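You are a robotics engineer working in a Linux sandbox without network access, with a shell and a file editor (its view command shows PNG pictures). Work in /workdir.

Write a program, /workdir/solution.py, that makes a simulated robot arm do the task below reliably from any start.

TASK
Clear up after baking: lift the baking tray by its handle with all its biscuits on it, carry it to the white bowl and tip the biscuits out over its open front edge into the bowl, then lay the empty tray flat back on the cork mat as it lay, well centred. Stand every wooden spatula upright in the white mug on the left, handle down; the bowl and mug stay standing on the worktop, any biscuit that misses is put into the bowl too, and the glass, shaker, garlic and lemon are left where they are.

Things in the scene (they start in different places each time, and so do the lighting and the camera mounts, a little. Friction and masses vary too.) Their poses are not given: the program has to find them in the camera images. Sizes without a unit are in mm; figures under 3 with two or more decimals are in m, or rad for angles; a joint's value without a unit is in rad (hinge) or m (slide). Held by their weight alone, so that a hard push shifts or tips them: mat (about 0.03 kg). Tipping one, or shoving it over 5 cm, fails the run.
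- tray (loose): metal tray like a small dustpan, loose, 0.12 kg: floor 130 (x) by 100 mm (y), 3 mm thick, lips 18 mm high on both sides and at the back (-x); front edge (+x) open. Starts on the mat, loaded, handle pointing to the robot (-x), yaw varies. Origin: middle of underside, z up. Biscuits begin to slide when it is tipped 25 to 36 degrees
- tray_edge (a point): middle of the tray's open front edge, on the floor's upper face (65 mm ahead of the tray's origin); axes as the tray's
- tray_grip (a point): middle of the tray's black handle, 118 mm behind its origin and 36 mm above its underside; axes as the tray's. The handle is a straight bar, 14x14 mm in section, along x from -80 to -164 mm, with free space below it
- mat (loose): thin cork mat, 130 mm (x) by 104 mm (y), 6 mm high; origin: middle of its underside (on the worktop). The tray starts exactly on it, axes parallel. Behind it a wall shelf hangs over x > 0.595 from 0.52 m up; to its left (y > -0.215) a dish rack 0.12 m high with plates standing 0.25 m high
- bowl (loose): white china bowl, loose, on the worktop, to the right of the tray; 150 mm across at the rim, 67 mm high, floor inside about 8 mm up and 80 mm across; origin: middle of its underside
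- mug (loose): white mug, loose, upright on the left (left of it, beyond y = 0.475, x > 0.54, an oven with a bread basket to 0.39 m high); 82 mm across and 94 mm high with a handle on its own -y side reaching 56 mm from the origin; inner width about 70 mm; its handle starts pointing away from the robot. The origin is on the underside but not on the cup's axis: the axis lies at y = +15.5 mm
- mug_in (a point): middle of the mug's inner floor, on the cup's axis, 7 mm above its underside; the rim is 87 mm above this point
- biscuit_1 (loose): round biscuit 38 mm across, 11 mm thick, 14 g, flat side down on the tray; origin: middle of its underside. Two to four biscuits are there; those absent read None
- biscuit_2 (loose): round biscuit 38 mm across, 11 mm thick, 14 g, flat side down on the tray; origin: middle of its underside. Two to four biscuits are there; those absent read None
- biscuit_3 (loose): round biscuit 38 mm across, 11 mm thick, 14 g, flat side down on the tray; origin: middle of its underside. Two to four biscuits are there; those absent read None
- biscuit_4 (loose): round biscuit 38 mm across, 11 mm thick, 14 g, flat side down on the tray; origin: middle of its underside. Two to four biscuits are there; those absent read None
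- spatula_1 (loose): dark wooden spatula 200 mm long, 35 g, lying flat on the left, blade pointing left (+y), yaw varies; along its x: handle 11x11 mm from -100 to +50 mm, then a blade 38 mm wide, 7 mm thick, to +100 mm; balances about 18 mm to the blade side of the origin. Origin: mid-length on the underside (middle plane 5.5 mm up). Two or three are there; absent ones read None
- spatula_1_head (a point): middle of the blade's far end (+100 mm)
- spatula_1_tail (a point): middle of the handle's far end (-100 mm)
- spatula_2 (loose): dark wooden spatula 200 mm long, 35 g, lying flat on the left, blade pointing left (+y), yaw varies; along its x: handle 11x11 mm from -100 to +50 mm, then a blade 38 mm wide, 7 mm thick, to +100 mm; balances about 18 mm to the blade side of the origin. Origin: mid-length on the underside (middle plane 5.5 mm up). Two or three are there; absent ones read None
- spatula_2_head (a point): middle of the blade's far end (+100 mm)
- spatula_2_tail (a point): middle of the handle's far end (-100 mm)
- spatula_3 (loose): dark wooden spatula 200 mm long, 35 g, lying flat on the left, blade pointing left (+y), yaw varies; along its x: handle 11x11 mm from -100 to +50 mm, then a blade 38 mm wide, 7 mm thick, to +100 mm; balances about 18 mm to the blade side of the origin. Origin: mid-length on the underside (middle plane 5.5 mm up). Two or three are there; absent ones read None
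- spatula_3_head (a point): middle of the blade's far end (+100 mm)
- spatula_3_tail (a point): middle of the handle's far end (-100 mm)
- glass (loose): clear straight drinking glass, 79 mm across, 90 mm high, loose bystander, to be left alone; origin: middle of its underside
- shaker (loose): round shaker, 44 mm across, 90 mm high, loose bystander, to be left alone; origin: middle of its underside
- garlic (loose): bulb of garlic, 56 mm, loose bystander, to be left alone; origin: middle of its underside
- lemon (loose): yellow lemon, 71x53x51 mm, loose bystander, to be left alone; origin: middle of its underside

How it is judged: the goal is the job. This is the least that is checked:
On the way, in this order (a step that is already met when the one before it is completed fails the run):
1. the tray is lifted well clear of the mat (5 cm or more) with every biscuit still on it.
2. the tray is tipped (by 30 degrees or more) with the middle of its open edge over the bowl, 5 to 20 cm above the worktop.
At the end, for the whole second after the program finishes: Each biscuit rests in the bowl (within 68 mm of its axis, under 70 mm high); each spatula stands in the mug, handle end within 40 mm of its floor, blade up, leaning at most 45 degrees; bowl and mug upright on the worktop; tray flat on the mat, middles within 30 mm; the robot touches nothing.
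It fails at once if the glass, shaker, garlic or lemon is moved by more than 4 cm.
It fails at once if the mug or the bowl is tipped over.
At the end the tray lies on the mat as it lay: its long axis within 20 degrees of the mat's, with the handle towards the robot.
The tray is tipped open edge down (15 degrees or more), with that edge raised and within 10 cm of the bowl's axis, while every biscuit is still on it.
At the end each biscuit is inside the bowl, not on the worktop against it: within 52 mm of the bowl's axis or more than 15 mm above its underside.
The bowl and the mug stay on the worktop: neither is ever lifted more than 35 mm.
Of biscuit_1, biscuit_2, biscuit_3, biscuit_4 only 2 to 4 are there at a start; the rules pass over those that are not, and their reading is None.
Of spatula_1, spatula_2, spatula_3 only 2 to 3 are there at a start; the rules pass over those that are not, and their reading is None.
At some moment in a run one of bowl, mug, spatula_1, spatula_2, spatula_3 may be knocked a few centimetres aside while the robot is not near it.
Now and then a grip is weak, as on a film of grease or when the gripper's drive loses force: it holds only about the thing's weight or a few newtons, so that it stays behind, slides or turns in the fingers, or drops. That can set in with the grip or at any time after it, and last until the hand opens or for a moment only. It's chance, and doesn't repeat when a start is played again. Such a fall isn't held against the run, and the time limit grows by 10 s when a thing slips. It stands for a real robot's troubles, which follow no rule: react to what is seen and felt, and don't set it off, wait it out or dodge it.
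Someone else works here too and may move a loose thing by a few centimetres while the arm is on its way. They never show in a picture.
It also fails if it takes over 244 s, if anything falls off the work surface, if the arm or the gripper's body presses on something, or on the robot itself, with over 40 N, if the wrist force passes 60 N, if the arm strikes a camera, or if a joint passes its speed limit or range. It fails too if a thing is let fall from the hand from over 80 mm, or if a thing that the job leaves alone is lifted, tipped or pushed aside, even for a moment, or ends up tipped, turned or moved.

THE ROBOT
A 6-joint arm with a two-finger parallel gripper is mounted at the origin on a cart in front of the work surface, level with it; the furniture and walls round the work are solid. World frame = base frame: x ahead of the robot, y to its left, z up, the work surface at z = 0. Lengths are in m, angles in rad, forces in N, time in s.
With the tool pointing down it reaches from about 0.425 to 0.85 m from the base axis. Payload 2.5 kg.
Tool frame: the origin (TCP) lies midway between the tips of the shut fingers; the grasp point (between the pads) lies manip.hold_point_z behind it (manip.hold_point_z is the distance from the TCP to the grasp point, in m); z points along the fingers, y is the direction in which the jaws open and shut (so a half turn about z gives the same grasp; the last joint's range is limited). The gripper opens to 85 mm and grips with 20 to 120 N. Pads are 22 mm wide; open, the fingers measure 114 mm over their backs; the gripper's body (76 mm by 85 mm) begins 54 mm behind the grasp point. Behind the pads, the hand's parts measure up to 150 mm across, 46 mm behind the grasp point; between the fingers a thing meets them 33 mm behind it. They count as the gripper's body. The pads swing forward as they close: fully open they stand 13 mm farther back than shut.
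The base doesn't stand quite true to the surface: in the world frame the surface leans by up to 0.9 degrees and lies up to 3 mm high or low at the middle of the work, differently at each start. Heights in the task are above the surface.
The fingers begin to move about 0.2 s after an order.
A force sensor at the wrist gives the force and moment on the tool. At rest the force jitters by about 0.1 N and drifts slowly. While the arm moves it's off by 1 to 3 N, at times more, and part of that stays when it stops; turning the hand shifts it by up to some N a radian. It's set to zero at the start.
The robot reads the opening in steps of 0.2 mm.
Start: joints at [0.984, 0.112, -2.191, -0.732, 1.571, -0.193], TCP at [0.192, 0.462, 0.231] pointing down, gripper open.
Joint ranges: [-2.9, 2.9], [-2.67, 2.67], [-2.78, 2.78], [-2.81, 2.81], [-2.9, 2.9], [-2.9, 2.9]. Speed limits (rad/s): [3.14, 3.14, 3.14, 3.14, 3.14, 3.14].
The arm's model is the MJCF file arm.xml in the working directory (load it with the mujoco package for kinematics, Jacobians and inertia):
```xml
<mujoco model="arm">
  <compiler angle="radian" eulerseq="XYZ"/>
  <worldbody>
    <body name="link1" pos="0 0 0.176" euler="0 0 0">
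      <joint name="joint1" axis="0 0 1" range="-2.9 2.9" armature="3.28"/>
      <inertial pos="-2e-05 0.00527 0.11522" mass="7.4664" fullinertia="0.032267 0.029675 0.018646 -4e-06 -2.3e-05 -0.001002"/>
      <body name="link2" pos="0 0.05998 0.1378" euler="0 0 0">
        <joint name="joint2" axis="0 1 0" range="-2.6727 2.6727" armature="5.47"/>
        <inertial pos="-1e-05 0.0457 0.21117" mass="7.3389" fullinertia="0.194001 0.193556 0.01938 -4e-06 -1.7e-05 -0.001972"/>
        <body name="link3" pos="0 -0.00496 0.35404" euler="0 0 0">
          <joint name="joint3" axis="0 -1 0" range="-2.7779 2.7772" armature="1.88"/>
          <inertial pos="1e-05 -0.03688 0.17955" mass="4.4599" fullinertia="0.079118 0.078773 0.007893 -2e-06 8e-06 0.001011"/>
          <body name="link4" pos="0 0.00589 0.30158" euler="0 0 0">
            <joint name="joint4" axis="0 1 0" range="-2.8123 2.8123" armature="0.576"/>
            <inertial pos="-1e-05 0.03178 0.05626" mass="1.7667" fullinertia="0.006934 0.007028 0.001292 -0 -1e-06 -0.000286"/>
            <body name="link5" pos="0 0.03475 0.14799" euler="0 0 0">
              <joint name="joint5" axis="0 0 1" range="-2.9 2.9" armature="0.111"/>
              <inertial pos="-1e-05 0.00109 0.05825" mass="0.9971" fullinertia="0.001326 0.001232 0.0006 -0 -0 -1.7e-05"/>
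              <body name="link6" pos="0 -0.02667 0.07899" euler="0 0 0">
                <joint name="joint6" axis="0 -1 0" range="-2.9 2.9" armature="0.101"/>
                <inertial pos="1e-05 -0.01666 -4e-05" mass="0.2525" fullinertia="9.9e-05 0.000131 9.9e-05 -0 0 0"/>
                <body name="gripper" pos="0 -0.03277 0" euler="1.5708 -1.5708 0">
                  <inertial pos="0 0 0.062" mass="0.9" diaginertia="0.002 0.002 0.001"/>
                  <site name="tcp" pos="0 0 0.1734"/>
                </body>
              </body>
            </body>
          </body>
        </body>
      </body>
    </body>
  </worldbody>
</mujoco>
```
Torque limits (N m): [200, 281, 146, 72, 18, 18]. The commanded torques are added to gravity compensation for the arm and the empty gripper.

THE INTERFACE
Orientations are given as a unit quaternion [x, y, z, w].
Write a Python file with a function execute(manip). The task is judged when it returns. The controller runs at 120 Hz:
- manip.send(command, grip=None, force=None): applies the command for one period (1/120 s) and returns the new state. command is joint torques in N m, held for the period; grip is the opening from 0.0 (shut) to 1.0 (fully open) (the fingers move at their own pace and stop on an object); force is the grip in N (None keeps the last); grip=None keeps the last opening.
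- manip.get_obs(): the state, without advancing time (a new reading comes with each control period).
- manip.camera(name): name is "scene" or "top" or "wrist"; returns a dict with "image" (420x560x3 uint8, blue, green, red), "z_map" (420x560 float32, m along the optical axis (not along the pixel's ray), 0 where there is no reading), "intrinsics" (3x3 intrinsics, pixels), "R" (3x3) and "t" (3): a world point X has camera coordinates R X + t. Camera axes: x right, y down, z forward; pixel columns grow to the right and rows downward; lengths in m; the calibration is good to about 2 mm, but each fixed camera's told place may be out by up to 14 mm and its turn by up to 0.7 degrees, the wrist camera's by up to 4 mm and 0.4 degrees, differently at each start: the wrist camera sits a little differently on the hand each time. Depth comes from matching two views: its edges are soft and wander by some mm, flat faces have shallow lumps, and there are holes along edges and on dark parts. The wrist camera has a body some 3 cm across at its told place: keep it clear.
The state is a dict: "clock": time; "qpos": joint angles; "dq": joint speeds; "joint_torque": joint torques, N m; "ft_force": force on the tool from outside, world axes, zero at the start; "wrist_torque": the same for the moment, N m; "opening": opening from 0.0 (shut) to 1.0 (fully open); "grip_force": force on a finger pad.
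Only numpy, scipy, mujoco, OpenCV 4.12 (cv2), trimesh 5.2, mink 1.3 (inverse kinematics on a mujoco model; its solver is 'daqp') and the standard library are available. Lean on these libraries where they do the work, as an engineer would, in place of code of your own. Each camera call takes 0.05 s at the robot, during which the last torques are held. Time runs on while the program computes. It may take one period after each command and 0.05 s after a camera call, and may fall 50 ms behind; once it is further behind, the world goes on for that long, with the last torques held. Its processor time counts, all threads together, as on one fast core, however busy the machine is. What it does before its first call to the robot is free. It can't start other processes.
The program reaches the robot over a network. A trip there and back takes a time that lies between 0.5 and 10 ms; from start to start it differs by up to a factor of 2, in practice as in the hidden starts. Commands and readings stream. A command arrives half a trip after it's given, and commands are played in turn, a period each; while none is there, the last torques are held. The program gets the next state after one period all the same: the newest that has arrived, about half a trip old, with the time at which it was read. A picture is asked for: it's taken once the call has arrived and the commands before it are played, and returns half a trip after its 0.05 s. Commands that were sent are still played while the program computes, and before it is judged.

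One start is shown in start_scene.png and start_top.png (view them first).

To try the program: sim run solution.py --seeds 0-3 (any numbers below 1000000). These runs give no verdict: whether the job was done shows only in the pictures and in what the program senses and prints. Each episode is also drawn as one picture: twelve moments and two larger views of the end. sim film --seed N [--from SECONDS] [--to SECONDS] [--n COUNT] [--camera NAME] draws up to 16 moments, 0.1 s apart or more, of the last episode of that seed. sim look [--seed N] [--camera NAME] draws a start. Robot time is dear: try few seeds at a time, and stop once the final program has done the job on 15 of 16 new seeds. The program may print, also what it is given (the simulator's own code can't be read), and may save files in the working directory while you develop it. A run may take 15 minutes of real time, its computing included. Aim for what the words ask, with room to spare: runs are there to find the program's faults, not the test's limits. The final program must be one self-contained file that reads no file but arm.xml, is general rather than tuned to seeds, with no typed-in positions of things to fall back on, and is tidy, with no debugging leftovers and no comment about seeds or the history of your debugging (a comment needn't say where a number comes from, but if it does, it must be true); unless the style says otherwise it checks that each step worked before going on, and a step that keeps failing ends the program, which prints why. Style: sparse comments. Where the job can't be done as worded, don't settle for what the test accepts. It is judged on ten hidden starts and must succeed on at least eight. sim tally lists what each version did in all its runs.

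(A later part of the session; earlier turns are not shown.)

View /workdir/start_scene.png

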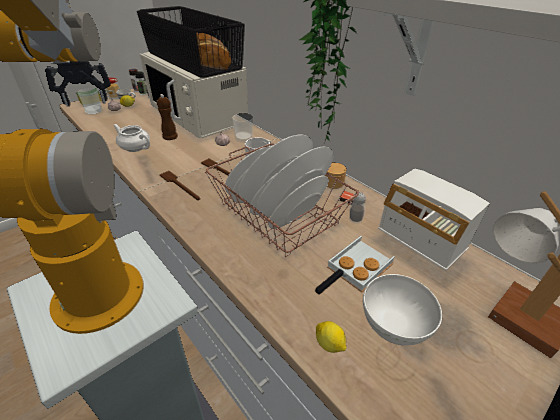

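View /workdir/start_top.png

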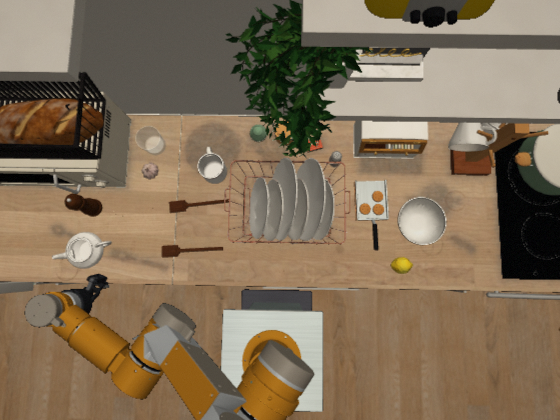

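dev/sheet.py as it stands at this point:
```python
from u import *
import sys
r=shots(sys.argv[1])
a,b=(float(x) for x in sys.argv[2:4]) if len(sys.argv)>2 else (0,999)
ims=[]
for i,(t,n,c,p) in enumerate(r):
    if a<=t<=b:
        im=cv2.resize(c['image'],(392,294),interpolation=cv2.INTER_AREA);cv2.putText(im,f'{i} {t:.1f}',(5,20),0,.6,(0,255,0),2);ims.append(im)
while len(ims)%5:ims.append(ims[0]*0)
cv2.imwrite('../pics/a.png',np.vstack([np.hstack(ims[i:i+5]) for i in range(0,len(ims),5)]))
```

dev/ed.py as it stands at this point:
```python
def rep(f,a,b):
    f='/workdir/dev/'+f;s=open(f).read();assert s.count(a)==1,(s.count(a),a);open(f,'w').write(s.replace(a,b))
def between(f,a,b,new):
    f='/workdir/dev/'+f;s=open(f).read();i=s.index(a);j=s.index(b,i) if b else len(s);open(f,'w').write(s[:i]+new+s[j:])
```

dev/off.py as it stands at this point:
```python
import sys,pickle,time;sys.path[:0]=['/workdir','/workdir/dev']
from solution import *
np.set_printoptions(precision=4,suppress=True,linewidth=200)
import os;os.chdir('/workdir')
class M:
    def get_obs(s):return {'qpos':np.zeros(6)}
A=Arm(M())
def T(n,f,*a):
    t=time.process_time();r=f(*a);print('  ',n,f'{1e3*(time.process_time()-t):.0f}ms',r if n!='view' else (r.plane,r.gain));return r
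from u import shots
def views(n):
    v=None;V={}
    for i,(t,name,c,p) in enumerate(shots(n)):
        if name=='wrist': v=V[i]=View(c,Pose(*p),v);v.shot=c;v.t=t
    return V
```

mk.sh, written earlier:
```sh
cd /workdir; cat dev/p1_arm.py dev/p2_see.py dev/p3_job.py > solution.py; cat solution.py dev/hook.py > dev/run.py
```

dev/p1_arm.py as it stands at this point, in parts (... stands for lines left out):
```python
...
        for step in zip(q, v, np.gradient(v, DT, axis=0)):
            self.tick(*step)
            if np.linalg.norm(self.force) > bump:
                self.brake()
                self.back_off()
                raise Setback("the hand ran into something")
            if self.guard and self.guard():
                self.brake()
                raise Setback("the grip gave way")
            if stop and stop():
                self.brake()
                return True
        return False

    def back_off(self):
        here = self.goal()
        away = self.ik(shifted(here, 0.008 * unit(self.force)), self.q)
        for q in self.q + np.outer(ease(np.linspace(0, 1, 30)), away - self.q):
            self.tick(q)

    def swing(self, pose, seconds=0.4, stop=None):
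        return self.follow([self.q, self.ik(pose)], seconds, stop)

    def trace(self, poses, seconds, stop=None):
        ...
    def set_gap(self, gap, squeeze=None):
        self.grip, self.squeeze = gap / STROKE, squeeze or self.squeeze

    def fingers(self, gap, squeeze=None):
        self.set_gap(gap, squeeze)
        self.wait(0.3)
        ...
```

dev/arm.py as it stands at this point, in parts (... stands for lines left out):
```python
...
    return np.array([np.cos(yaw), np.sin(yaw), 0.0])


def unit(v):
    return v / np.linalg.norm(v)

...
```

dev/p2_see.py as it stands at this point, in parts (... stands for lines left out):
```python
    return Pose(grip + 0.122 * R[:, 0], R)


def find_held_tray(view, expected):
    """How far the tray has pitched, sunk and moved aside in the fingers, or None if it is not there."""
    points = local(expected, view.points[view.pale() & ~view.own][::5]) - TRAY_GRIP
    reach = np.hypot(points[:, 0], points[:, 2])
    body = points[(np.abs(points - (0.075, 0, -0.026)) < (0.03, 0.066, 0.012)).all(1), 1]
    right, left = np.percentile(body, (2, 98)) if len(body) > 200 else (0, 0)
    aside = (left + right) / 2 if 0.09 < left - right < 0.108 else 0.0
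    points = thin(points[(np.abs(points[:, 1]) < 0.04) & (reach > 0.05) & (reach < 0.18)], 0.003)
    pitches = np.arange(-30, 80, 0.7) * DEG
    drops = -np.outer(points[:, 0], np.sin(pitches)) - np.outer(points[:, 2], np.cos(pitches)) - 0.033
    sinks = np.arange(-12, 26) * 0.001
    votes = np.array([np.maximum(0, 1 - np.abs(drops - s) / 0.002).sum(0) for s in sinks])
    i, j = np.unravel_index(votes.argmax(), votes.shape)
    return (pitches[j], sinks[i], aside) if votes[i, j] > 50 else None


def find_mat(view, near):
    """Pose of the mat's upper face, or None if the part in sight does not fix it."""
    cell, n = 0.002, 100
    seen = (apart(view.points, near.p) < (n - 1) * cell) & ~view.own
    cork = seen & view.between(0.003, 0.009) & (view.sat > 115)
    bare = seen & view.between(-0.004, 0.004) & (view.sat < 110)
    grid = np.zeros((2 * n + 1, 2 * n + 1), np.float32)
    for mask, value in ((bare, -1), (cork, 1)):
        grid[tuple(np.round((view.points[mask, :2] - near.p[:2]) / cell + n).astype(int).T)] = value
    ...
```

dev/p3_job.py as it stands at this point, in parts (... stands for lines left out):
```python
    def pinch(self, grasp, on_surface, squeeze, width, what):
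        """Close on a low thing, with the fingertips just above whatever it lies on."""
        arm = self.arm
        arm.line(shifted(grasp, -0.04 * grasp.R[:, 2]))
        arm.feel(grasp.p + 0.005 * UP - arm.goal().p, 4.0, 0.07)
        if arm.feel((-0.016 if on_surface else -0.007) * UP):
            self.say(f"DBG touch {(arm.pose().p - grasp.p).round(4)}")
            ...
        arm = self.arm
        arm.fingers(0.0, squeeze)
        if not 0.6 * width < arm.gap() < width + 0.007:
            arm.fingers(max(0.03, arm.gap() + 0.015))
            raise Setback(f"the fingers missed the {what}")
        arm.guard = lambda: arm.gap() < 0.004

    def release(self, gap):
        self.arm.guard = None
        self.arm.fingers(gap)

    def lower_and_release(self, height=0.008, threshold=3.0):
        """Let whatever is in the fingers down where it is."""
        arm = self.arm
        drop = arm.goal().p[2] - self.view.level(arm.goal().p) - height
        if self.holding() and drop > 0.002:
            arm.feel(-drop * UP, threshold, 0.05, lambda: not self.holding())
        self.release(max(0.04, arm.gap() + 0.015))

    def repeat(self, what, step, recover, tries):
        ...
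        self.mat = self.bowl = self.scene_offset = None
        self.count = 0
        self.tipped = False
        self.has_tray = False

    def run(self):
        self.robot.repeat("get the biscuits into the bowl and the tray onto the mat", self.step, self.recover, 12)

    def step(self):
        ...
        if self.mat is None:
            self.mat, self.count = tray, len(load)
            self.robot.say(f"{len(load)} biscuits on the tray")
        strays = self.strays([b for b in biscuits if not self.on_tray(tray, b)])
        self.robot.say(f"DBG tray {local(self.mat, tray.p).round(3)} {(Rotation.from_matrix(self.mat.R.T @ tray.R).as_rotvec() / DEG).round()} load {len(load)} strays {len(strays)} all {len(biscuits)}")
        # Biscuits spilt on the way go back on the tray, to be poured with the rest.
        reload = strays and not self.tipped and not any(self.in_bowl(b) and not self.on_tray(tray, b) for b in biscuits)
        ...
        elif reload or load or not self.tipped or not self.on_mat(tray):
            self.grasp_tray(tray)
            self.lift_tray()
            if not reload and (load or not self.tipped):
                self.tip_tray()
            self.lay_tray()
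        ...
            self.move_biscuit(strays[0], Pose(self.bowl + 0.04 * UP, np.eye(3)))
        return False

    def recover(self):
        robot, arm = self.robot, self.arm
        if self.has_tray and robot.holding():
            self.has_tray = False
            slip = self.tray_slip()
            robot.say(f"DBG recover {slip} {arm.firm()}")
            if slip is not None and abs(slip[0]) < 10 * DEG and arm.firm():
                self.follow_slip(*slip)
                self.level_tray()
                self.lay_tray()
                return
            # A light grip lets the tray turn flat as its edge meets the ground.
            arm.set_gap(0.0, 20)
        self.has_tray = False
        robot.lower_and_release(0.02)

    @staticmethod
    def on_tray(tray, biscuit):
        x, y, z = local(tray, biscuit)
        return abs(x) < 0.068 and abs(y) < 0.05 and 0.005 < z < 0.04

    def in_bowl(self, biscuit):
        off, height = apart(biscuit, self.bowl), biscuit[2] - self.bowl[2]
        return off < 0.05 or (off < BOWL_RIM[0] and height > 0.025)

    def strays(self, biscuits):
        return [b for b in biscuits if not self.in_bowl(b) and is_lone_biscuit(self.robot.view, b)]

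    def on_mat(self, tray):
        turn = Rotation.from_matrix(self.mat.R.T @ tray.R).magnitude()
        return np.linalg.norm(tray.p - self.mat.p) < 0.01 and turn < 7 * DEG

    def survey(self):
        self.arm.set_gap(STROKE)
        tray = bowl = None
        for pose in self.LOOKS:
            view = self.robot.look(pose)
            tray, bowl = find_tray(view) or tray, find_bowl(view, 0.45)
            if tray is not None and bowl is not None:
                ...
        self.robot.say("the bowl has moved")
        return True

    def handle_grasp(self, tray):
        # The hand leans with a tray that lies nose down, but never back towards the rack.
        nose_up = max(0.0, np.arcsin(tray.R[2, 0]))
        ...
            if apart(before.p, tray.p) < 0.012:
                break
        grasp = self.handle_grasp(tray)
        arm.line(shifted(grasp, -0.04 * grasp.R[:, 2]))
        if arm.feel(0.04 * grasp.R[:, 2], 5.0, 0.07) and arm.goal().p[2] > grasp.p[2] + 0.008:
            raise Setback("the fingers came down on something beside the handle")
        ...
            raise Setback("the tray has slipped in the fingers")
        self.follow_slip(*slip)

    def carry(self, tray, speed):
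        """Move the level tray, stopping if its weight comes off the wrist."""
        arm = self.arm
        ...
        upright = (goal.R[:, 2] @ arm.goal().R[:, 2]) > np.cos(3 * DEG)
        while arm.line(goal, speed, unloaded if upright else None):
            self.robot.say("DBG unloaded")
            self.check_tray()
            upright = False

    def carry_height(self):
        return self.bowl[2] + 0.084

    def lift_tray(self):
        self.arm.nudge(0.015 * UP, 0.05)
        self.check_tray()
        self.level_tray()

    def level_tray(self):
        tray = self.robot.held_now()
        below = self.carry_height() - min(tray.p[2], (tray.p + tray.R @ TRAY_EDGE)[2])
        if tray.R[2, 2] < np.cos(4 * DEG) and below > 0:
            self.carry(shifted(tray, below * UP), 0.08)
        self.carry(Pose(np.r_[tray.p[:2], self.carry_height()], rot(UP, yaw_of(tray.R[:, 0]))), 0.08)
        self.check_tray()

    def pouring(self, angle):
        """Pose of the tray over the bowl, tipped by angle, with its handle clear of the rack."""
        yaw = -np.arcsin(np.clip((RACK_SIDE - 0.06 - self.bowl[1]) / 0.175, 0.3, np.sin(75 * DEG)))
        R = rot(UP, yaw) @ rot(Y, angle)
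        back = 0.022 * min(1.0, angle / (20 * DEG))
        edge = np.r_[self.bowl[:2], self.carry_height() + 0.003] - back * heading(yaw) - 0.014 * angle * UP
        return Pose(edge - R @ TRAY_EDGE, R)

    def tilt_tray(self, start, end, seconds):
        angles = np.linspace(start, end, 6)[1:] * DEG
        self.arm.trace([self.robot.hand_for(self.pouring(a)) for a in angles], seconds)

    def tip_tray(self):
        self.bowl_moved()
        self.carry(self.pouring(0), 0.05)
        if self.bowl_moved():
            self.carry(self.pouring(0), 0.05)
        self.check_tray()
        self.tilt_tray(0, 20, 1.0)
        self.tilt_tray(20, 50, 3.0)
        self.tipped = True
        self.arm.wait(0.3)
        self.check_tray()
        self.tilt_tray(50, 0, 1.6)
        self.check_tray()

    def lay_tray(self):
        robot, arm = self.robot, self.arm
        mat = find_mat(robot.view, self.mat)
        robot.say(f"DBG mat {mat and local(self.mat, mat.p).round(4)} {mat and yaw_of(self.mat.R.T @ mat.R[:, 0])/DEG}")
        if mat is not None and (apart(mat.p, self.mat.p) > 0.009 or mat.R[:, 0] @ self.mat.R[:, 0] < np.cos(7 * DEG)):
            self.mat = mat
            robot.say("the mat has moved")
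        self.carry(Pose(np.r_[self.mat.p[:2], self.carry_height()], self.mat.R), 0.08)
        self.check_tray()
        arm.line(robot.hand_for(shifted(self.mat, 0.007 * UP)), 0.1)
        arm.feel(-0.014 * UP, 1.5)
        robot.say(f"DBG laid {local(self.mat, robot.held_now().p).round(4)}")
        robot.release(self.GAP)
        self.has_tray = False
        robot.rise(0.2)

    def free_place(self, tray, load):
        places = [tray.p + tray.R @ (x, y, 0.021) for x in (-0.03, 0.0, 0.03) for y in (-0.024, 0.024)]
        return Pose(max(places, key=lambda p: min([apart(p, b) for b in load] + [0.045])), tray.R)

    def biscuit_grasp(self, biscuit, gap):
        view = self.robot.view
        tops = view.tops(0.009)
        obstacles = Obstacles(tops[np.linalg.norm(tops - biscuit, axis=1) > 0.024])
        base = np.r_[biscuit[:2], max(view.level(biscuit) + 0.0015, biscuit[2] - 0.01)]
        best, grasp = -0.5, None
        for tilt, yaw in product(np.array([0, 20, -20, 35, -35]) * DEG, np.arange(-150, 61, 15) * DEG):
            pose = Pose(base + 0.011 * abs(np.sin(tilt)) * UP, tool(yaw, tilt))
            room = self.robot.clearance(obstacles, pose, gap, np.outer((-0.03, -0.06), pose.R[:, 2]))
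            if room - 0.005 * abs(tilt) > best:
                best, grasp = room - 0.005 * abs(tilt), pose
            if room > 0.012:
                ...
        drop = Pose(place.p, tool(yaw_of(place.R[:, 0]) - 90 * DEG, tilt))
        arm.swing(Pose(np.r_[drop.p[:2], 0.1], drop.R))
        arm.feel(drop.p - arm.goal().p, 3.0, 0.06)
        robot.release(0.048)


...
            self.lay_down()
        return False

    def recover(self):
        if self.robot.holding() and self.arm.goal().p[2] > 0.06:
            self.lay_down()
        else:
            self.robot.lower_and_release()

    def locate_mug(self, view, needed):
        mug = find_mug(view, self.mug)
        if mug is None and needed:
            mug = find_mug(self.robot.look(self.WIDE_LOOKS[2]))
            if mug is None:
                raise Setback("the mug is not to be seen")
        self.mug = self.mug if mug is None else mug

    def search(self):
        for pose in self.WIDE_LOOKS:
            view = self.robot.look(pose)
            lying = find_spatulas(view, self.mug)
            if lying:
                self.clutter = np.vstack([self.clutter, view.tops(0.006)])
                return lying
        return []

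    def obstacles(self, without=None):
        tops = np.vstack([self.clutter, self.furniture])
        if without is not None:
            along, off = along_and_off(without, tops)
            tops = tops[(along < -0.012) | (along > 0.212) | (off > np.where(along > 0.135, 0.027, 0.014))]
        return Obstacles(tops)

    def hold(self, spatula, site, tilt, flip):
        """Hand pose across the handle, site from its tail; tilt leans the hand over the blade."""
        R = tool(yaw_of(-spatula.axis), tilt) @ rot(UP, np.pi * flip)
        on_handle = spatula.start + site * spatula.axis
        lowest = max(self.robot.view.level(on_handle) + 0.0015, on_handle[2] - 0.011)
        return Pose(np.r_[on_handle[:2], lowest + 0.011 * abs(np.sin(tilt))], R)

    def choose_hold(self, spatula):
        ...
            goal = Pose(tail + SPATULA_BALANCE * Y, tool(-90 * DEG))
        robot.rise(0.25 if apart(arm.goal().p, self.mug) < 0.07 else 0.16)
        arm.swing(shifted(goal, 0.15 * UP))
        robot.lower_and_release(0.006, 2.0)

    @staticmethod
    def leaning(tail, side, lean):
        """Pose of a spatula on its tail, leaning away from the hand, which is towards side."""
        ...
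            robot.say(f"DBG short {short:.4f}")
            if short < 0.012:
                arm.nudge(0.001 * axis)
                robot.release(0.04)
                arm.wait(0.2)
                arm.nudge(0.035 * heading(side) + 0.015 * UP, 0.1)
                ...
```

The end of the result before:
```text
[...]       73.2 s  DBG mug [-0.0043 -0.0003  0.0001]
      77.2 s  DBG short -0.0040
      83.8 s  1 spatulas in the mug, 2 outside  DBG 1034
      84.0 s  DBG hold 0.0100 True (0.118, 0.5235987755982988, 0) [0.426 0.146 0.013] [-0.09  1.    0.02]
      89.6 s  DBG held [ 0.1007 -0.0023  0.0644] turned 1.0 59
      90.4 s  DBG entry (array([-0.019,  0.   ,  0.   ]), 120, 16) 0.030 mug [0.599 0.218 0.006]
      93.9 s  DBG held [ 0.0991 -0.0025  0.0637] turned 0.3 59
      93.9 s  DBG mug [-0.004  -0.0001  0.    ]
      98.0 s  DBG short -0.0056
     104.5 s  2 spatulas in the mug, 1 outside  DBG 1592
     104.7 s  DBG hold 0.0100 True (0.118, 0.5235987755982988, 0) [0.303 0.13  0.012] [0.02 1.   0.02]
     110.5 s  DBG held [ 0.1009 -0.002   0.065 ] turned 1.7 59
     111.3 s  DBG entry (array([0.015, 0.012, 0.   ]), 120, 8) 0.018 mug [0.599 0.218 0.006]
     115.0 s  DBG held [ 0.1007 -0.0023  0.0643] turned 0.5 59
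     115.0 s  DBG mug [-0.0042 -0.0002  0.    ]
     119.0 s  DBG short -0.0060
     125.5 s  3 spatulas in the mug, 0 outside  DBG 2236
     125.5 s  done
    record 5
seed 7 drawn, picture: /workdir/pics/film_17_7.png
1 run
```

```bash
cd /workdir; sim film --seed 6 --from 10.3 --to 25 --n 16; sim film --seed 7 --from 14 --to 33 --n 16; cd dev; python sheet.py 3 10 27; python -c "
import numpy as np;np.set_printoptions(precision=3,suppress=True,linewidth=200)
L=np.load('../data/R3/log.npy')
c=[0,13,14,15,16,17,18,19,20,21]
print(L[(L[:,0]>10.5)&(L[:,0]<14)][::12][:,c]);print(L[(L[:,0]>18.6)&(L[:,0]<19.8)][::12][:,c]);print(L[(L[:,0]>24.1)&(L[:,0]<24.6)][::2][:,c])"
```

```text
picture: /workdir/pics/part_2_6.png
picture: /workdir/pics/part_3_7.png
[[10.508 -0.297 -0.072 -1.55   0.135  0.081  0.015  0.139 97.638  0.   ]
 [10.608 -0.203 -0.837 -1.544  0.127  0.074  0.014  0.139 97.642  0.159]
 [10.708 -0.223 -0.678 -1.543  0.135  0.076  0.017  0.139 97.643  0.159]
 [10.858 -0.175 -0.657 -1.489  0.13   0.066  0.025  0.16  16.874  0.159]
 [10.958 -0.289 -0.696 -1.415  0.122  0.059  0.011  0.16  16.87   0.159]
 [11.108  0.004 -0.843 -1.135  0.108  0.038  0.039  0.16  16.881  0.159]
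 [11.267 -0.137 -0.974 -1.475  0.127  0.054  0.024  0.16  16.88   0.159]
 [11.367 -0.111 -0.8   -1.741  0.12   0.062  0.028  0.16  16.879  0.159]
 [11.467 -0.217 -0.701 -1.299  0.129  0.058  0.026  0.16  16.879  0.159]
 [11.567 -0.208 -0.84  -1.294  0.14   0.059  0.022  0.16  16.879  0.159]
 [11.667  0.275 -0.952 -1.117  0.131  0.053  0.019  0.16  16.88   0.159]
 [11.767  0.434 -0.62  -1.089  0.139  0.053  0.02   0.16  16.881  0.159]
 [11.867  0.402 -0.605 -1.343  0.126  0.052  0.022  0.16  16.879  0.159]
 [11.967 -0.366 -1.17  -1.154  0.139  0.073  0.022  0.16  16.88   0.159]
 [12.067 -1.55  -0.177 -0.186  0.332  0.194  0.035  0.16  17.033  0.159]
 [12.167 -0.365  1.015 -0.685  0.103 -0.019  0.077  0.16  17.337  0.159]
 [12.267 -0.305 -0.927 -1.205  0.024 -0.007  0.06   0.16  16.984  0.159]
 [12.367  0.013 -1.057 -0.472  0.039  0.035  0.031  0.16  16.984  0.159]
 [12.467 -0.267  0.921  2.236  0.105  0.042  0.022  0.16  17.372  0.159]
 [12.567  0.016 -0.048  1.587  0.081  0.032  0.026  0.16  17.218  0.159]
 [12.667 -0.239 -0.134  1.098  0.049  0.011  0.034  0.16  17.254  0.471]
 [12.767 -0.148  0.081  0.99   0.056 -0.011  0.041  0.16  17.254  0.471]
 [12.867 -0.351 -0.622 -0.08  -0.023  0.015  0.021  0.258  0.     0.471]
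 [12.967 -0.089 -0.726  0.05  -0.025  0.006  0.022  0.432  0.     0.471]
 [13.067 -0.049 -0.892  0.022 -0.021  0.011  0.017  0.47   0.     0.471]
 [13.167  0.319 -0.586 -0.379 -0.02   0.003  0.026  0.47   0.     0.471]
 [13.267 -0.346 -0.89  -1.441 -0.028  0.009  0.022  0.47   0.     0.471]
 [13.367 -0.565 -1.093 -0.961 -0.005  0.026  0.028  0.47   0.     0.471]
 [13.467 -0.778 -0.985 -0.58  -0.013  0.024  0.021  0.47   0.     0.471]
 [13.567 -0.385 -0.782  0.281 -0.017  0.017  0.03   0.47   0.     0.471]
 [13.667  0.419 -0.949 -0.179 -0.014  0.014  0.02   0.47   0.     0.471]
 [13.767  0.328 -0.436  1.832 -0.026  0.012  0.033  0.47   0.     0.471]
 [13.867  0.347 -1.22   1.316 -0.024  0.012  0.034  0.47   0.     0.471]
 [13.967 -0.162 -0.834  0.15  -0.028  0.011  0.028  0.47   0.     0.471]]
[[ 18.608  -2.167   2.946   7.544   0.616   0.478  -0.026   0.53    3.826   0.   ]
 [ 18.708  -1.95    3.116   7.758   0.668   0.447  -0.037   0.53    3.847   0.   ]
 [ 18.808   3.765   2.963  11.979   0.589  -0.809   0.094   0.432   5.918   0.   ]
 [ 18.908   1.317   2.325  20.528   0.454  -0.209   0.027   0.258   9.962   0.   ]
 [ 19.008  -6.986   7.285  32.623   1.398   1.484  -0.148   0.087  48.345   0.   ]
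 [ 19.108  -8.72    9.761  41.151   1.972   2.036  -0.093   0.038 102.123   0.   ]
 [ 19.208  -9.625  10.729  45.76    2.142   2.244  -0.123   0.035 102.22    0.   ]
 [ 19.308  -9.43   10.749  48.942   2.143   2.256  -0.144   0.035 102.676   0.353]
 [ 19.408  -9.644  11.003  52.541   2.184   2.302  -0.132   0.035 103.312   0.353]
 [ 19.508  -3.699   0.14   40.716  -0.179   0.643  -0.026   0.133  20.821   0.353]
 [ 19.608  -2.781  -3.051  38.091  -0.705   0.652  -0.015   0.307  18.822   0.353]
 [ 19.708  -1.691  -3.501  38.581  -0.872   0.442   0.029   0.35   19.166   0.353]]
[[ 24.108  -0.032  -0.729   0.521  -0.06    0.062   0.023   0.53    0.      0.529]
 [ 24.125   0.168  -1.165   1.02   -0.062   0.054   0.017   0.53    0.      0.529]
 [ 24.142  -1.172  -1.68    5.241  -0.259   0.023  -0.032   0.53    3.706   0.529]
 [ 24.158 -10.756   4.429  20.566   1.353   1.605   0.357   0.53    9.851   0.529]
 [ 24.175 -19.571   9.942  36.343   2.563   2.786   0.627   0.53   17.994   0.529]
 [ 24.192 -24.373  13.246  43.58    3.22    3.499   0.77    0.53   21.766   0.529]
 [ 24.208 -24.494  13.48   40.051   3.26    3.632   0.78    0.53   20.001   0.529]
 [ 24.225 -21.849  11.195  33.383   2.721   3.26    0.666   0.53   16.492   0.529]
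 [ 24.242 -20.135  10.137  29.971   2.458   3.058   0.603   0.53   14.647   0.529]
 [ 24.258 -20.379  10.376  31.231   2.515   3.096   0.624   0.53   15.374   0.529]
 [ 24.275 -21.159  10.95   32.625   2.666   3.181   0.648   0.53   16.169   0.529]
 [ 24.292 -20.838  10.903  32.352   2.663   3.154   0.646   0.53   16.059   0.529]
 [ 24.308 -19.463   9.994  30.317   2.428   2.958   0.605   0.53   15.092   0.529]
 [ 24.325 -16.821   7.701  26.632   1.95    2.555   0.487   0.53   13.143   0.529]
 [ 24.342 -12.483   4.381  20.15    1.206   1.911   0.325   0.53    9.898   0.529]
 [ 24.358  -6.277  -0.375  10.784   0.143   0.983   0.105   0.53    5.399   0.529]
 [ 24.375  -0.836  -3.55    2.494  -0.431   0.116  -0.022   0.53    1.026   0.529]
 [ 24.392   1.841  -1.095   0.211  -0.072  -0.063   0.026   0.53    0.      0.529]
 [ 24.408  -0.13   -0.902  -0.432  -0.069   0.018   0.025   0.53    0.      0.529]
 [ 24.425  -0.179  -0.116  -0.877  -0.014   0.064   0.019   0.53    0.      0.529]
 [ 24.442  -0.668   0.08   -0.868  -0.001   0.088   0.023   0.53    0.      0.529]
 [ 24.458  -1.088  -0.103  -0.399  -0.011   0.075   0.029   0.53    0.      0.529]
 [ 24.475  -0.609  -0.417  -0.159  -0.021   0.062   0.015   0.53    0.      0.529]
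 [ 24.492  -0.204  -0.382   0.532  -0.035   0.056   0.035   0.53    0.      0.529]
 [ 24.508  -0.215  -0.327   0.34   -0.032   0.046   0.017   0.53    0.      0.529]
 [ 24.525  -0.222  -0.624   0.198  -0.038   0.047   0.017   0.53    0.      0.529]
 [ 24.542  -0.411  -0.524  -0.054  -0.03    0.065   0.01    0.53    0.      0.529]
 [ 24.558  -0.549  -0.259  -0.212  -0.039   0.076   0.018   0.53    0.      0.529]
 [ 24.575  -0.095  -0.63   -0.019  -0.043   0.043   0.028   0.53    0.      0.529]
 [ 24.592   0.413  -0.827  -0.11   -0.055   0.032   0.02    0.53    0.      0.529]]
```

View /workdir/pics/part_2_6.png

View /workdir/pics/part_3_7.png

View /workdir/pics/a.png

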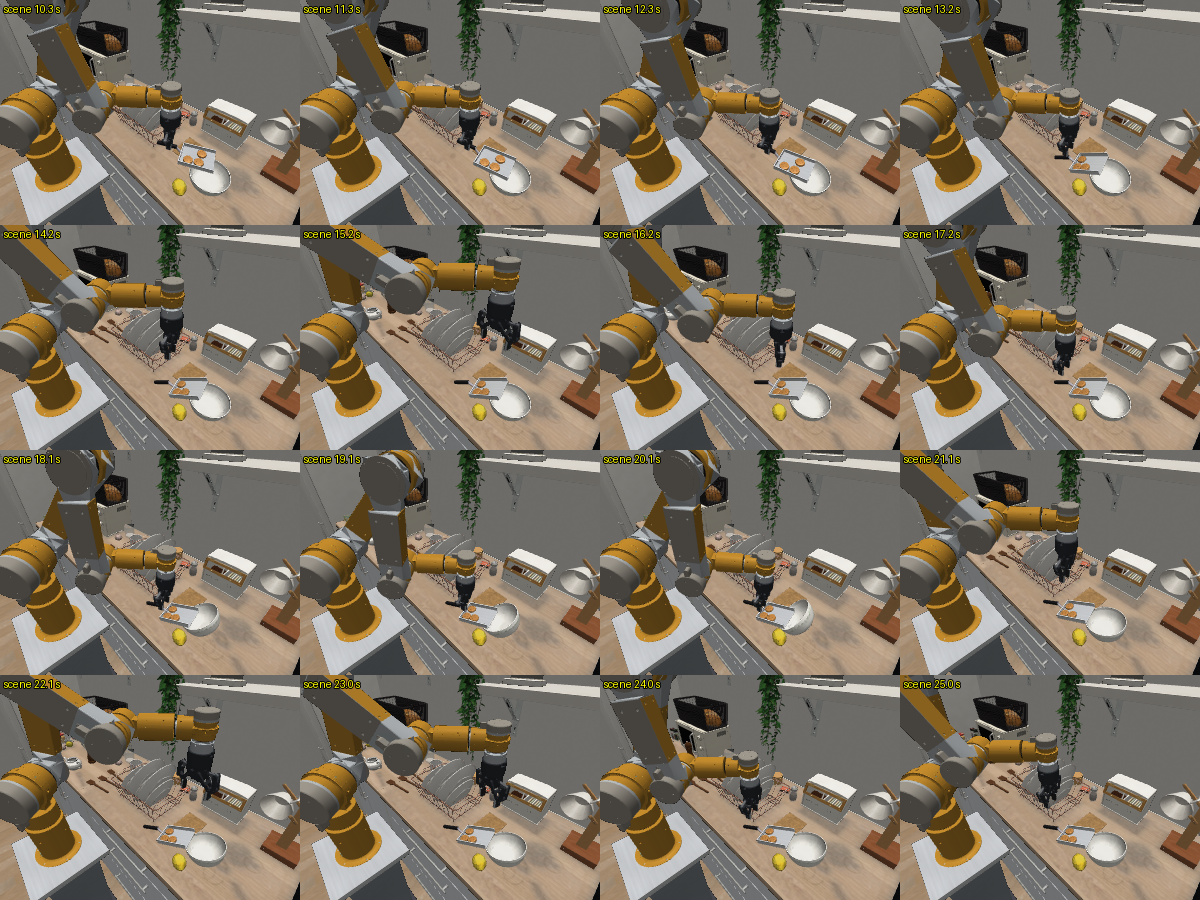

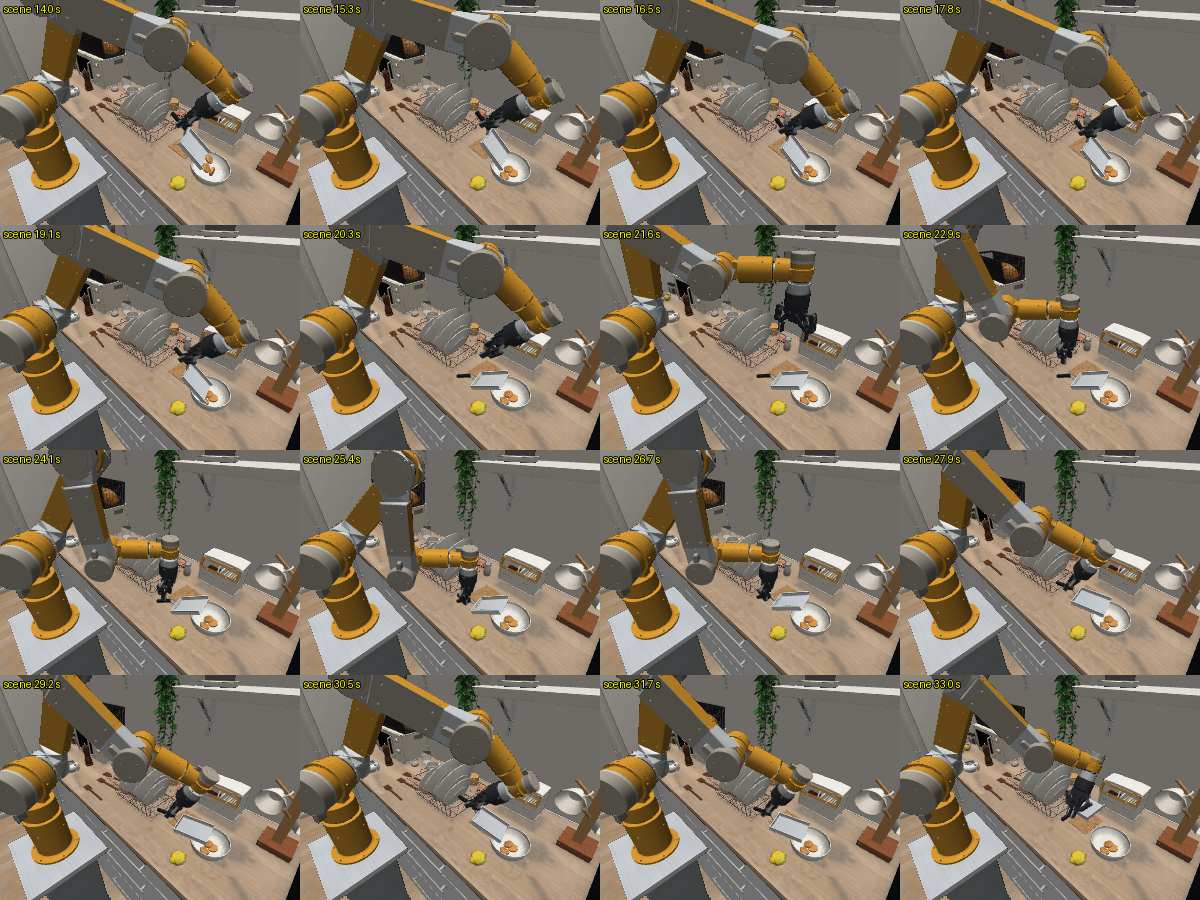

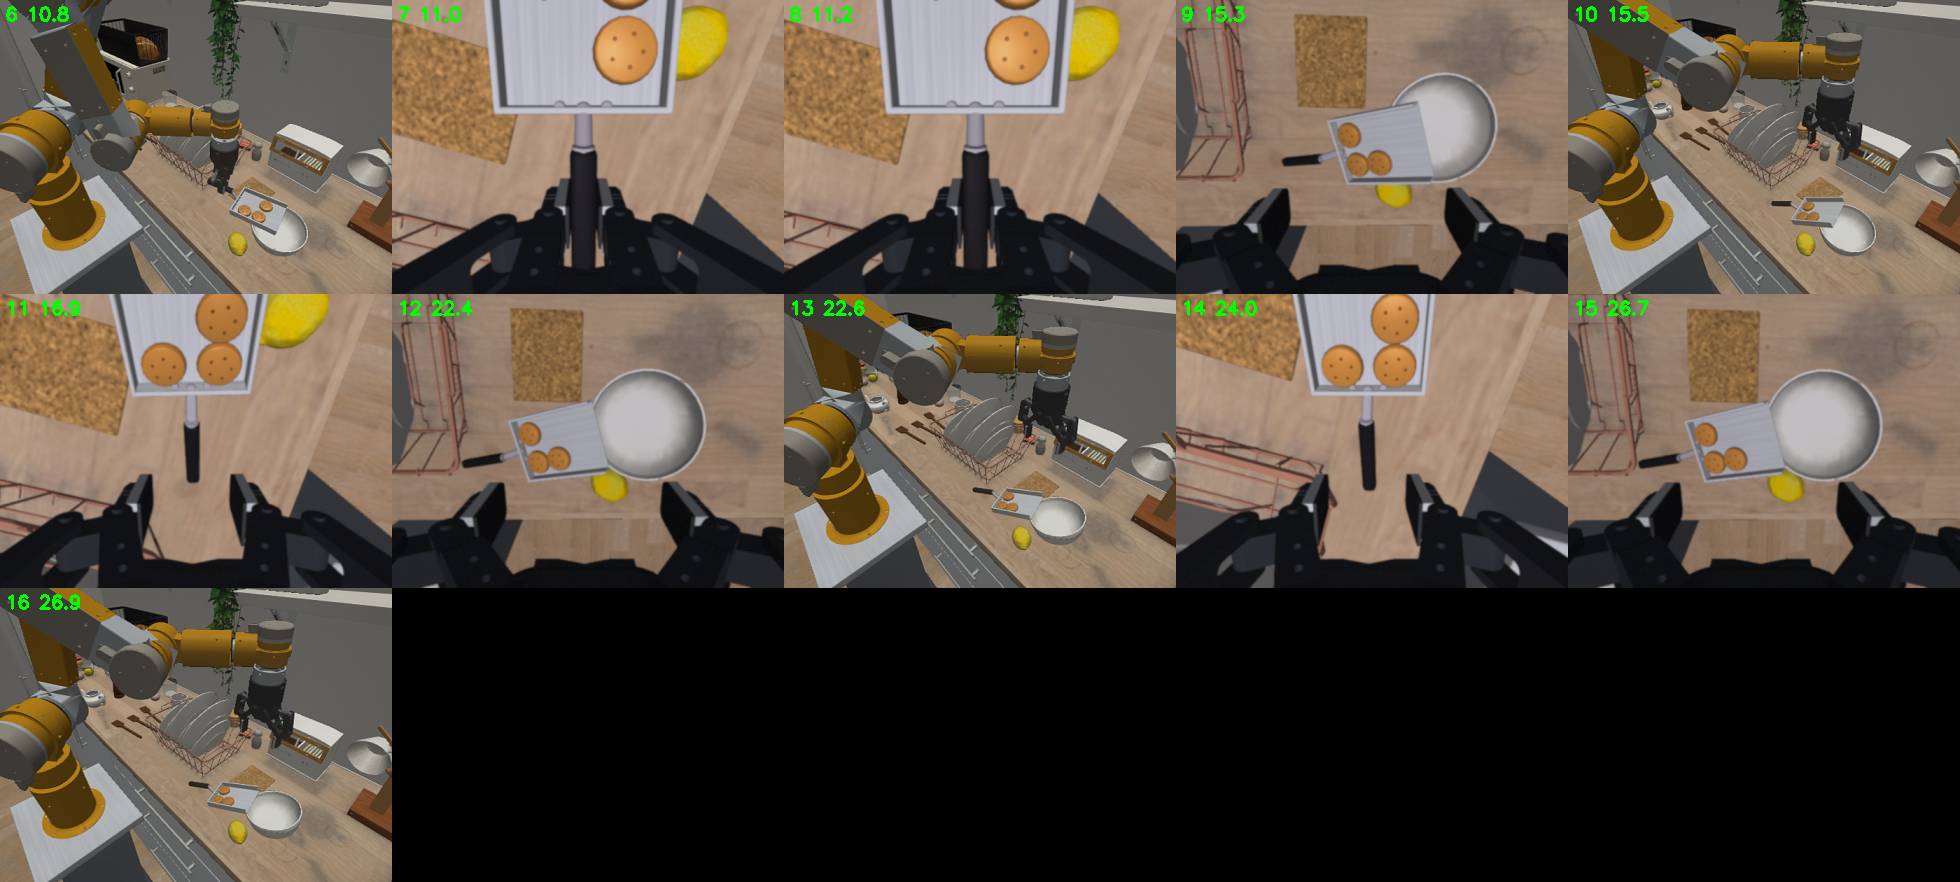

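```bash
cd /workdir/dev; python - <<'E'
from ed import *
rep('p1_arm.py',"""                self.brake()
                self.back_off()
""","""                self.back_off()
""")
between('p1_arm.py',"    def back_off","    def swing",'''    def back_off(self):
        here, self.v = self.obs["qpos"].copy(), REST
        self.q = here
        away = self.ik(shifted(self.fk(here), 0.008 * unit(self.force)), here)
        for share in np.minimum(np.arange(40) / 12, 1):
            self.tick(here + share * (away - here))

''')
between('p1_arm.py',"    def fingers",None,'''    def give_way(self, seconds):
        """Hold still, but yield if the fingertips press on something as they swing forward."""
        for _ in range(round(seconds / DT)):
            here = self.goal()
            pressed = self.force @ here.R[:, 2] < -8
            self.tick(self.ik(shifted(here, -0.0003 * here.R[:, 2]), self.q) if pressed else self.q)

    def fingers(self, gap, squeeze=None):
        self.set_gap(gap, squeeze)
        self.give_way(0.3)
        for _ in range(20):
            before = self.gap()
            self.give_way(0.1)
            if abs(self.gap() - before) < 0.0003:
                break
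''')
rep('p1_arm.py',"def unit(v):","""def droop_of(pose):
    return -np.arcsin(pose.R[2, 0])


def unit(v):""")
between('p2_see.py',"def find_held_tray","def find_mat",'''def find_held_tray(view, expected):
    """The tray's pose in the frame of where it was expected in the fingers, or None if it is not there."""
    points = local(expected, view.points[view.pale() & ~view.own][::5]) - TRAY_GRIP
    reach = np.hypot(points[:, 0], points[:, 2])
    points = points[(np.abs(points[:, 1]) < 0.066) & (reach > 0.035) & (reach < 0.18)]
    strip = thin(points[np.abs(points[:, 1]) < 0.04], 0.003)
    pitches, depths = np.arange(-60, 75, 0.7) * DEG, np.arange(0.018, 0.058, 0.001)
    drops = -np.outer(strip[:, 0], np.sin(pitches)) - np.outer(strip[:, 2], np.cos(pitches))
    votes = np.array([np.histogram(drop, np.r_[depths, 0.058] - 0.0005)[0] for drop in drops.T], np.float32)
    votes = cv2.filter2D(votes, -1, np.array([[0.5, 1.0, 0.5]]), borderType=cv2.BORDER_CONSTANT)
    i, j = np.unravel_index(votes.argmax(), votes.shape)
    if votes[i, j] < 50:
        return None
    R = rot(Y, pitches[i])
    x, y, z = (points @ R + depths[j] * UP).T
    floor = (np.abs(z) < 0.002) & (np.abs(y) < 0.04)
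    back = np.percentile(x[floor], 2)
    right, left = np.percentile(y[(x > back) & (x < back + 0.05) & (z > -0.004) & (z < 0.017)], (2, 98))
    aside = (left + right) / 2 if 0.09 < left - right < 0.108 else 0.0
    return Pose(TRAY_GRIP + R @ (back + 0.061, aside, -depths[j] - 0.003), R)


''')
rep('p3_job.py',"""    def lower_and_release(self, height=0.008, threshold=3.0):
        \"\"\"Let whatever is in the fingers down where it is.\"\"\"
""","""    def lower(self, height=0.008, threshold=3.0):
        \"\"\"Let whatever is in the fingers down where it is.\"\"\"
""")
rep('p3_job.py',"""lambda: not self.holding())
        self.release(max(0.04, arm.gap() + 0.015))
""","""lambda: not self.holding())
""")
rep('p3_job.py',"""    def release(self, gap):
        self.arm.guard = None
        self.arm.fingers(gap)""","""    def release(self, gap=0.04):
        self.arm.guard = None
        self.arm.fingers(max(gap, self.arm.gap() + 0.01))""")
rep('p3_job.py',"            arm.fingers(max(0.03, arm.gap() + 0.015))\n","            self.release(0.03)\n")
rep('p3_job.py',"""            self.robot.lower_and_release()
""","""            self.robot.lower()
            self.robot.release()
""")
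rep('p3_job.py',"        robot.lower_and_release(0.006, 2.0)\n","        robot.lower(0.006, 2.0)\n        robot.release()\n")
rep('p3_job.py',"robot.release(0.04)","robot.release()")
rep('p3_job.py',"robot.release(0.048)","robot.release()")
rep('p3_job.py',"arm.line(shifted(grasp, -0.04 * grasp.R[:, 2]))\n        arm.feel(grasp.p","arm.line(shifted(grasp, -0.04 * grasp.R[:, 2]), 0.13)\n        arm.feel(grasp.p")
rep('p3_job.py',"""        strays = self.strays([b for b in biscuits if not self.on_tray(tray, b)])
""","""        self.locate_mat()
        strays = self.strays([b for b in biscuits if not self.on_tray(tray, b)])
""")
rep('p3_job.py',"if not reload and (load or not self.tipped):","if not reload and (load or not self.tipped) and abs(self.skew()) < 10 * DEG:")
between('p3_job.py',"    def recover(self):\n        robot, arm","    @staticmethod\n    def on_tray",'''    def recover(self):
        if self.has_tray and self.regain_tray():
            self.level_tray()
            self.lay_tray()
        else:
            self.robot.lower(0.02)
            self.robot.release()
            self.has_tray = False

    def regain_tray(self):
        """Get a sound hold of a tray that has slipped; False if it is gone or best let down where it is."""
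        robot, arm = self.robot, self.arm
        if self.measure_tray() is None:
            return False
        tray = robot.held_now()
        edge = tray.p + tray.R @ TRAY_EDGE
        if edge[2] - self.bowl[2] < 0.04 and apart(edge, self.bowl) > BOWL_RIM[0]:
            arm.set_gap(0.0, 20)
            return False
        arm.nudge(0.01 * UP, 0.04)
        slip = self.measure_tray()
        robot.say(f"DBG lift test {slip} skew {self.skew()/DEG:.1f}")
        if slip is None or (slip[0] < 2 * DEG and slip[1] < 0.004):
            return slip is not None
        # Its front rests on the bowl. It is safe to take a fresh grip once its handle is down too.
        arm.set_gap(0.0, 20)
        if self.way_back:
            arm.trace(self.way_back, 1.5)
            self.way_back = []
        robot.lower(0.012, 3.5)
        if self.measure_tray() is None or abs(droop_of(robot.held_now())) < 6 * DEG:
            return False
        robot.release(0.024)
        robot.close(100, 0.014, "handle")
        return self.measure_tray() is not None

''')
rep('p3_job.py',"        self.has_tray = False\n\n    def run","        self.has_tray = False\n        self.way_back = []  # hand poses that undo the tipping under way\n\n    def run")
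between('p3_job.py',"    def handle_grasp","    def carry(self",'''    def handle_grasp(self, tray, along, lean):
        # The hand leans with a tray that lies nose down, but never back towards the rack.
        R = tray.R @ rot(Y, lean - min(0.0, droop_of(tray))) @ tool(0)
        p = tray.p + tray.R @ (TRAY_GRIP + along * X) + self.robot.io.hold_point_z * R[:, 2]
        return Pose(np.r_[p[:2], max(p[2], self.robot.view.level(p) + 0.009 + 0.012 * lean)], R)

    def choose_hold(self, tray):
        tops = self.robot.view.tops(0.012)
        x, y, z = local(tray, tops).T
        itself = (x > -0.175) & (x < 0.07) & (np.abs(y) < np.where(x > -0.075, 0.06, 0.018)) & (z < 0.055)
        obstacles = Obstacles(tops[~itself])
        best, choice = 0.0, None
        for lean, along in product(np.array([0, 10, 20]) * DEG, (0.0, 0.016, -0.02)):
            pose = self.handle_grasp(tray, along, lean)
            room = self.robot.clearance(obstacles, pose, self.GAP, np.outer((-0.03, -0.06, -0.1), pose.R[:, 2]))
            if room - 0.01 * lean > best:
                best, choice = room - 0.01 * lean, (along, lean)
            if room > 0.008:
                break
        self.robot.say(f"DBG tray hold {choice} {best:.4f}")
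        if choice is None:
            raise Setback("no way to reach the tray's handle")
        return choice

    def grasp_tray(self, tray):
        robot, arm = self.robot, self.arm
        # The carried tray hides the bowl from the wrist camera, so the scene camera is tied to it now.
        seen = self.scene_bowl()
        if seen is not None and apart(seen, self.bowl) < 0.03:
            self.scene_offset = self.bowl - seen
        hold = self.choose_hold(tray)
        arm.set_gap(self.GAP)
        grasp = self.handle_grasp(tray, *hold)
        arm.swing(shifted(grasp, -0.1 * grasp.R[:, 2]))
        before, tray = tray, find_tray(robot.look())
        if tray is None or apart(before.p, tray.p) > 0.015:
            raise Setback("the tray is no longer where it was")
        grasp = self.handle_grasp(tray, *hold)
        arm.line(shifted(grasp, -0.04 * grasp.R[:, 2]), 0.1)
        if arm.feel(0.04 * grasp.R[:, 2], 3.0, 0.05) and arm.goal().p[2] > grasp.p[2] + 0.005:
            raise Setback("the fingers came down on something")
        robot.close(100, 0.014, "handle")
        robot.held, self.has_tray, self.way_back = compose(inverse(arm.goal()), tray), True, []
        arm.guard = lambda: not arm.firm()

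    def skew(self):
        """How far the tray points down from square in the fingers."""
        return np.arcsin(self.robot.held.R[2, 0])

    def measure_tray(self):
        """Find the tray in the fingers again; returns how far it has turned and slid, or None if it is gone."""
        robot = self.robot
        view = robot.look()
        slip = find_held_tray(view, compose(view.hand, robot.held)) if robot.holding() else None
        if slip is None:
            return None
        robot.held = compose(robot.held, slip)
        slid = slip.p + slip.R @ TRAY_GRIP - TRAY_GRIP
        robot.say(f"DBG sag {droop_of(slip)/DEG:.1f} {(slid*1000).round(1)} {self.arm.obs['grip_force']:.0f}")
        return abs(droop_of(slip)), np.hypot(slid[0], slid[2])

    def check_tray(self):
        slip = self.measure_tray()
        if slip is None:
            raise Setback("the tray has left the fingers")
        if slip[0] > 4 * DEG or slip[1] > 0.009:
            raise Setback("the tray has slipped in the fingers")

''')
between('p3_job.py',"    def level_tray","    def pouring",'''    def hanging(self, edge, R):
        """Pose of the tray by its edge: level as R, or drooping as it must if it sits askew in the fingers."""
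        R = R @ rot(Y, max(0.0, self.skew() - 8 * DEG))
        return Pose(edge - R @ TRAY_EDGE, R)

    def level_tray(self):
        tray = self.robot.held_now()
        edge = tray.p + tray.R @ TRAY_EDGE
        below = self.carry_height() - min(tray.p[2], edge[2])
        if tray.R[2, 2] < np.cos(4 * DEG) and below > 0:
            self.carry(shifted(tray, below * UP), 0.06)
        self.way_back = []
        self.carry(self.hanging(np.r_[edge[:2], self.carry_height()], rot(UP, yaw_of(tray.R[:, 0]))), 0.08)
        self.check_tray()

''')
rep('p3_job.py',"return self.bowl[2] + 0.084","return self.bowl[2] + 0.087")
rep('p3_job.py',"self.carry_height() + 0.003]","self.carry_height()]")
between('p3_job.py',"    def tilt_tray","    def free_place",'''    def tilt_tray(self, start, end, seconds):
        level = self.robot.hand_for(self.pouring(0))
        angles = np.linspace(start, end, 6)[1:] * DEG
        self.way_back = [level]
        self.arm.trace([self.robot.hand_for(self.pouring(a)) for a in angles], seconds)

    def tip_tray(self):
        self.bowl_moved()
        self.carry(self.pouring(0), 0.05)
        if self.bowl_moved():
            self.carry(self.pouring(0), 0.05)
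        self.check_tray()
        self.tilt_tray(0, 20, 1.0)
        self.tilt_tray(20, 50, 3.0)
        self.arm.wait(0.3)
        self.check_tray()
        self.tipped = True
        self.tilt_tray(50, 0, 1.6)
        self.way_back = []
        self.check_tray()

    def locate_mat(self):
        mat = find_mat(self.robot.view, self.mat)
        self.robot.say(f"DBG mat {mat and local(self.mat, mat.p).round(4)} {mat and yaw_of(self.mat.R.T @ mat.R[:, 0])/DEG}")
        if mat is not None and (apart(mat.p, self.mat.p) > 0.01 or mat.R[:, 0] @ self.mat.R[:, 0] < np.cos(7 * DEG)):
            self.mat = mat
            self.robot.say("the mat has moved")

    def lay_tray(self):
        robot, arm = self.robot, self.arm
        self.locate_mat()
        edge = self.mat.p + self.mat.R @ TRAY_EDGE
        self.carry(self.hanging(np.r_[edge[:2], self.carry_height()], self.mat.R), 0.08)
        self.check_tray()
        arm.line(robot.hand_for(self.hanging(edge + 0.007 * UP, self.mat.R)), 0.1)
        arm.guard = None
        arm.feel(-0.014 * UP, 1.5)
        robot.say(f"DBG laid {local(self.mat, robot.held_now().p).round(4)}")
        if droop_of(robot.held_now()) > 3 * DEG:
            # In a light grip the tray turns flat about its edge as the handle comes down.
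            tray = robot.held_now()
            arm.fingers(0.0, 20)
            arm.feel(self.mat.p + self.mat.R @ TRAY_GRIP - tray.p - tray.R @ TRAY_GRIP, 4.0, 0.05)
        robot.release(self.GAP)
        self.has_tray = False
        robot.rise(0.2)

''')
rep('p3_job.py',"""        level = self.robot.hand_for(self.pouring(0))
        angles = np.linspace(start, end, 6)[1:] * DEG
        self.way_back = [level]
""","""        angles = np.linspace(start, end, 6)[1:] * DEG
""")
rep('p3_job.py',"""        self.check_tray()
        self.tilt_tray(0, 20, 1.0)""","""        self.check_tray()
        self.before_tipping = self.arm.goal()
        self.tilt_tray(0, 20, 1.0)""")
s=open('p3_job.py').read()
s=s.replace("self.way_back = []  # hand poses that undo the tipping under way","self.before_tipping = None  # the hand's pose, while the tray is being tipped")
s=s.replace("""        if self.way_back:
            arm.trace(self.way_back, 1.5)
            self.way_back = []
""","""        if self.before_tipping is not None:
            arm.line(self.before_tipping, 0.07)
            self.before_tipping = None
""").replace("self.way_back = []","self.before_tipping = None").replace("self.has_tray, self.way_back = compose(inverse(arm.goal()), tray), True, []","self.has_tray, self.before_tipping = compose(inverse(arm.goal()), tray), True, None")
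open('p3_job.py','w').write(s)
E
grep -n way_back p3_job.py; sh mk.sh; python -c "
from off import *
class Q:
  hold_point_z=.0187
  def get_obs(s):return {'qpos':np.zeros(6),'clock':0}
R=Robot(Q());R.arm.wait=lambda s:0;B=Biscuits(R)
for n,i in (('r0',0),('r1',0),('r2',0),(0,0),(1,0),(2,0),(3,0),(3,9),(3,12),(4,0),(5,0)):
  V=views(n);R.view=V[i];t=find_tray(V[i]);print(n,t.p,end='')
  try:B.choose_hold(t)
  except Exception as e:print(e)
  if i==0 and n in (0,2,3,5,'r1'):
    h=B.handle_grasp(find_tray(V[2]),0,0);held=compose(inverse(h),find_tray(V[2]))
    for k in (3,4,7,8):
      s=find_held_tray(V[k],compose(V[k].hand,held));print('   ',s.p,droop_of(s)/DEG)
T('h',find_held_tray,V[k],compose(V[k].hand,held))
"
```

```text
r0 [ 0.4648 -0.3068  0.0033]   0.0 s  DBG tray hold (0.0, np.float64(0.0)) 0.0293
r1 [ 0.4743 -0.3076  0.0013]   0.0 s  DBG tray hold (0.0, np.float64(0.0)) 0.0154
Traceback (most recent call last):
  File "<string>", line 14, in <module>
    s=find_held_tray(V[k],compose(V[k].hand,held));print('   ',s.p,droop_of(s)/DEG)
  File "/workdir/solution.py", line 532, in find_held_tray
    votes = np.array([np.histogram(drop, np.r_[depths, 0.058] - 0.0005)[0] for drop in drops.T], np.float32)
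                      ~~~~~~~~~~~~^^^^^^^^^^^^^^^^^^^^^^^^^^^^^^^^^^^^^
ValueError: `bins` must increase monotonically, when an array
```

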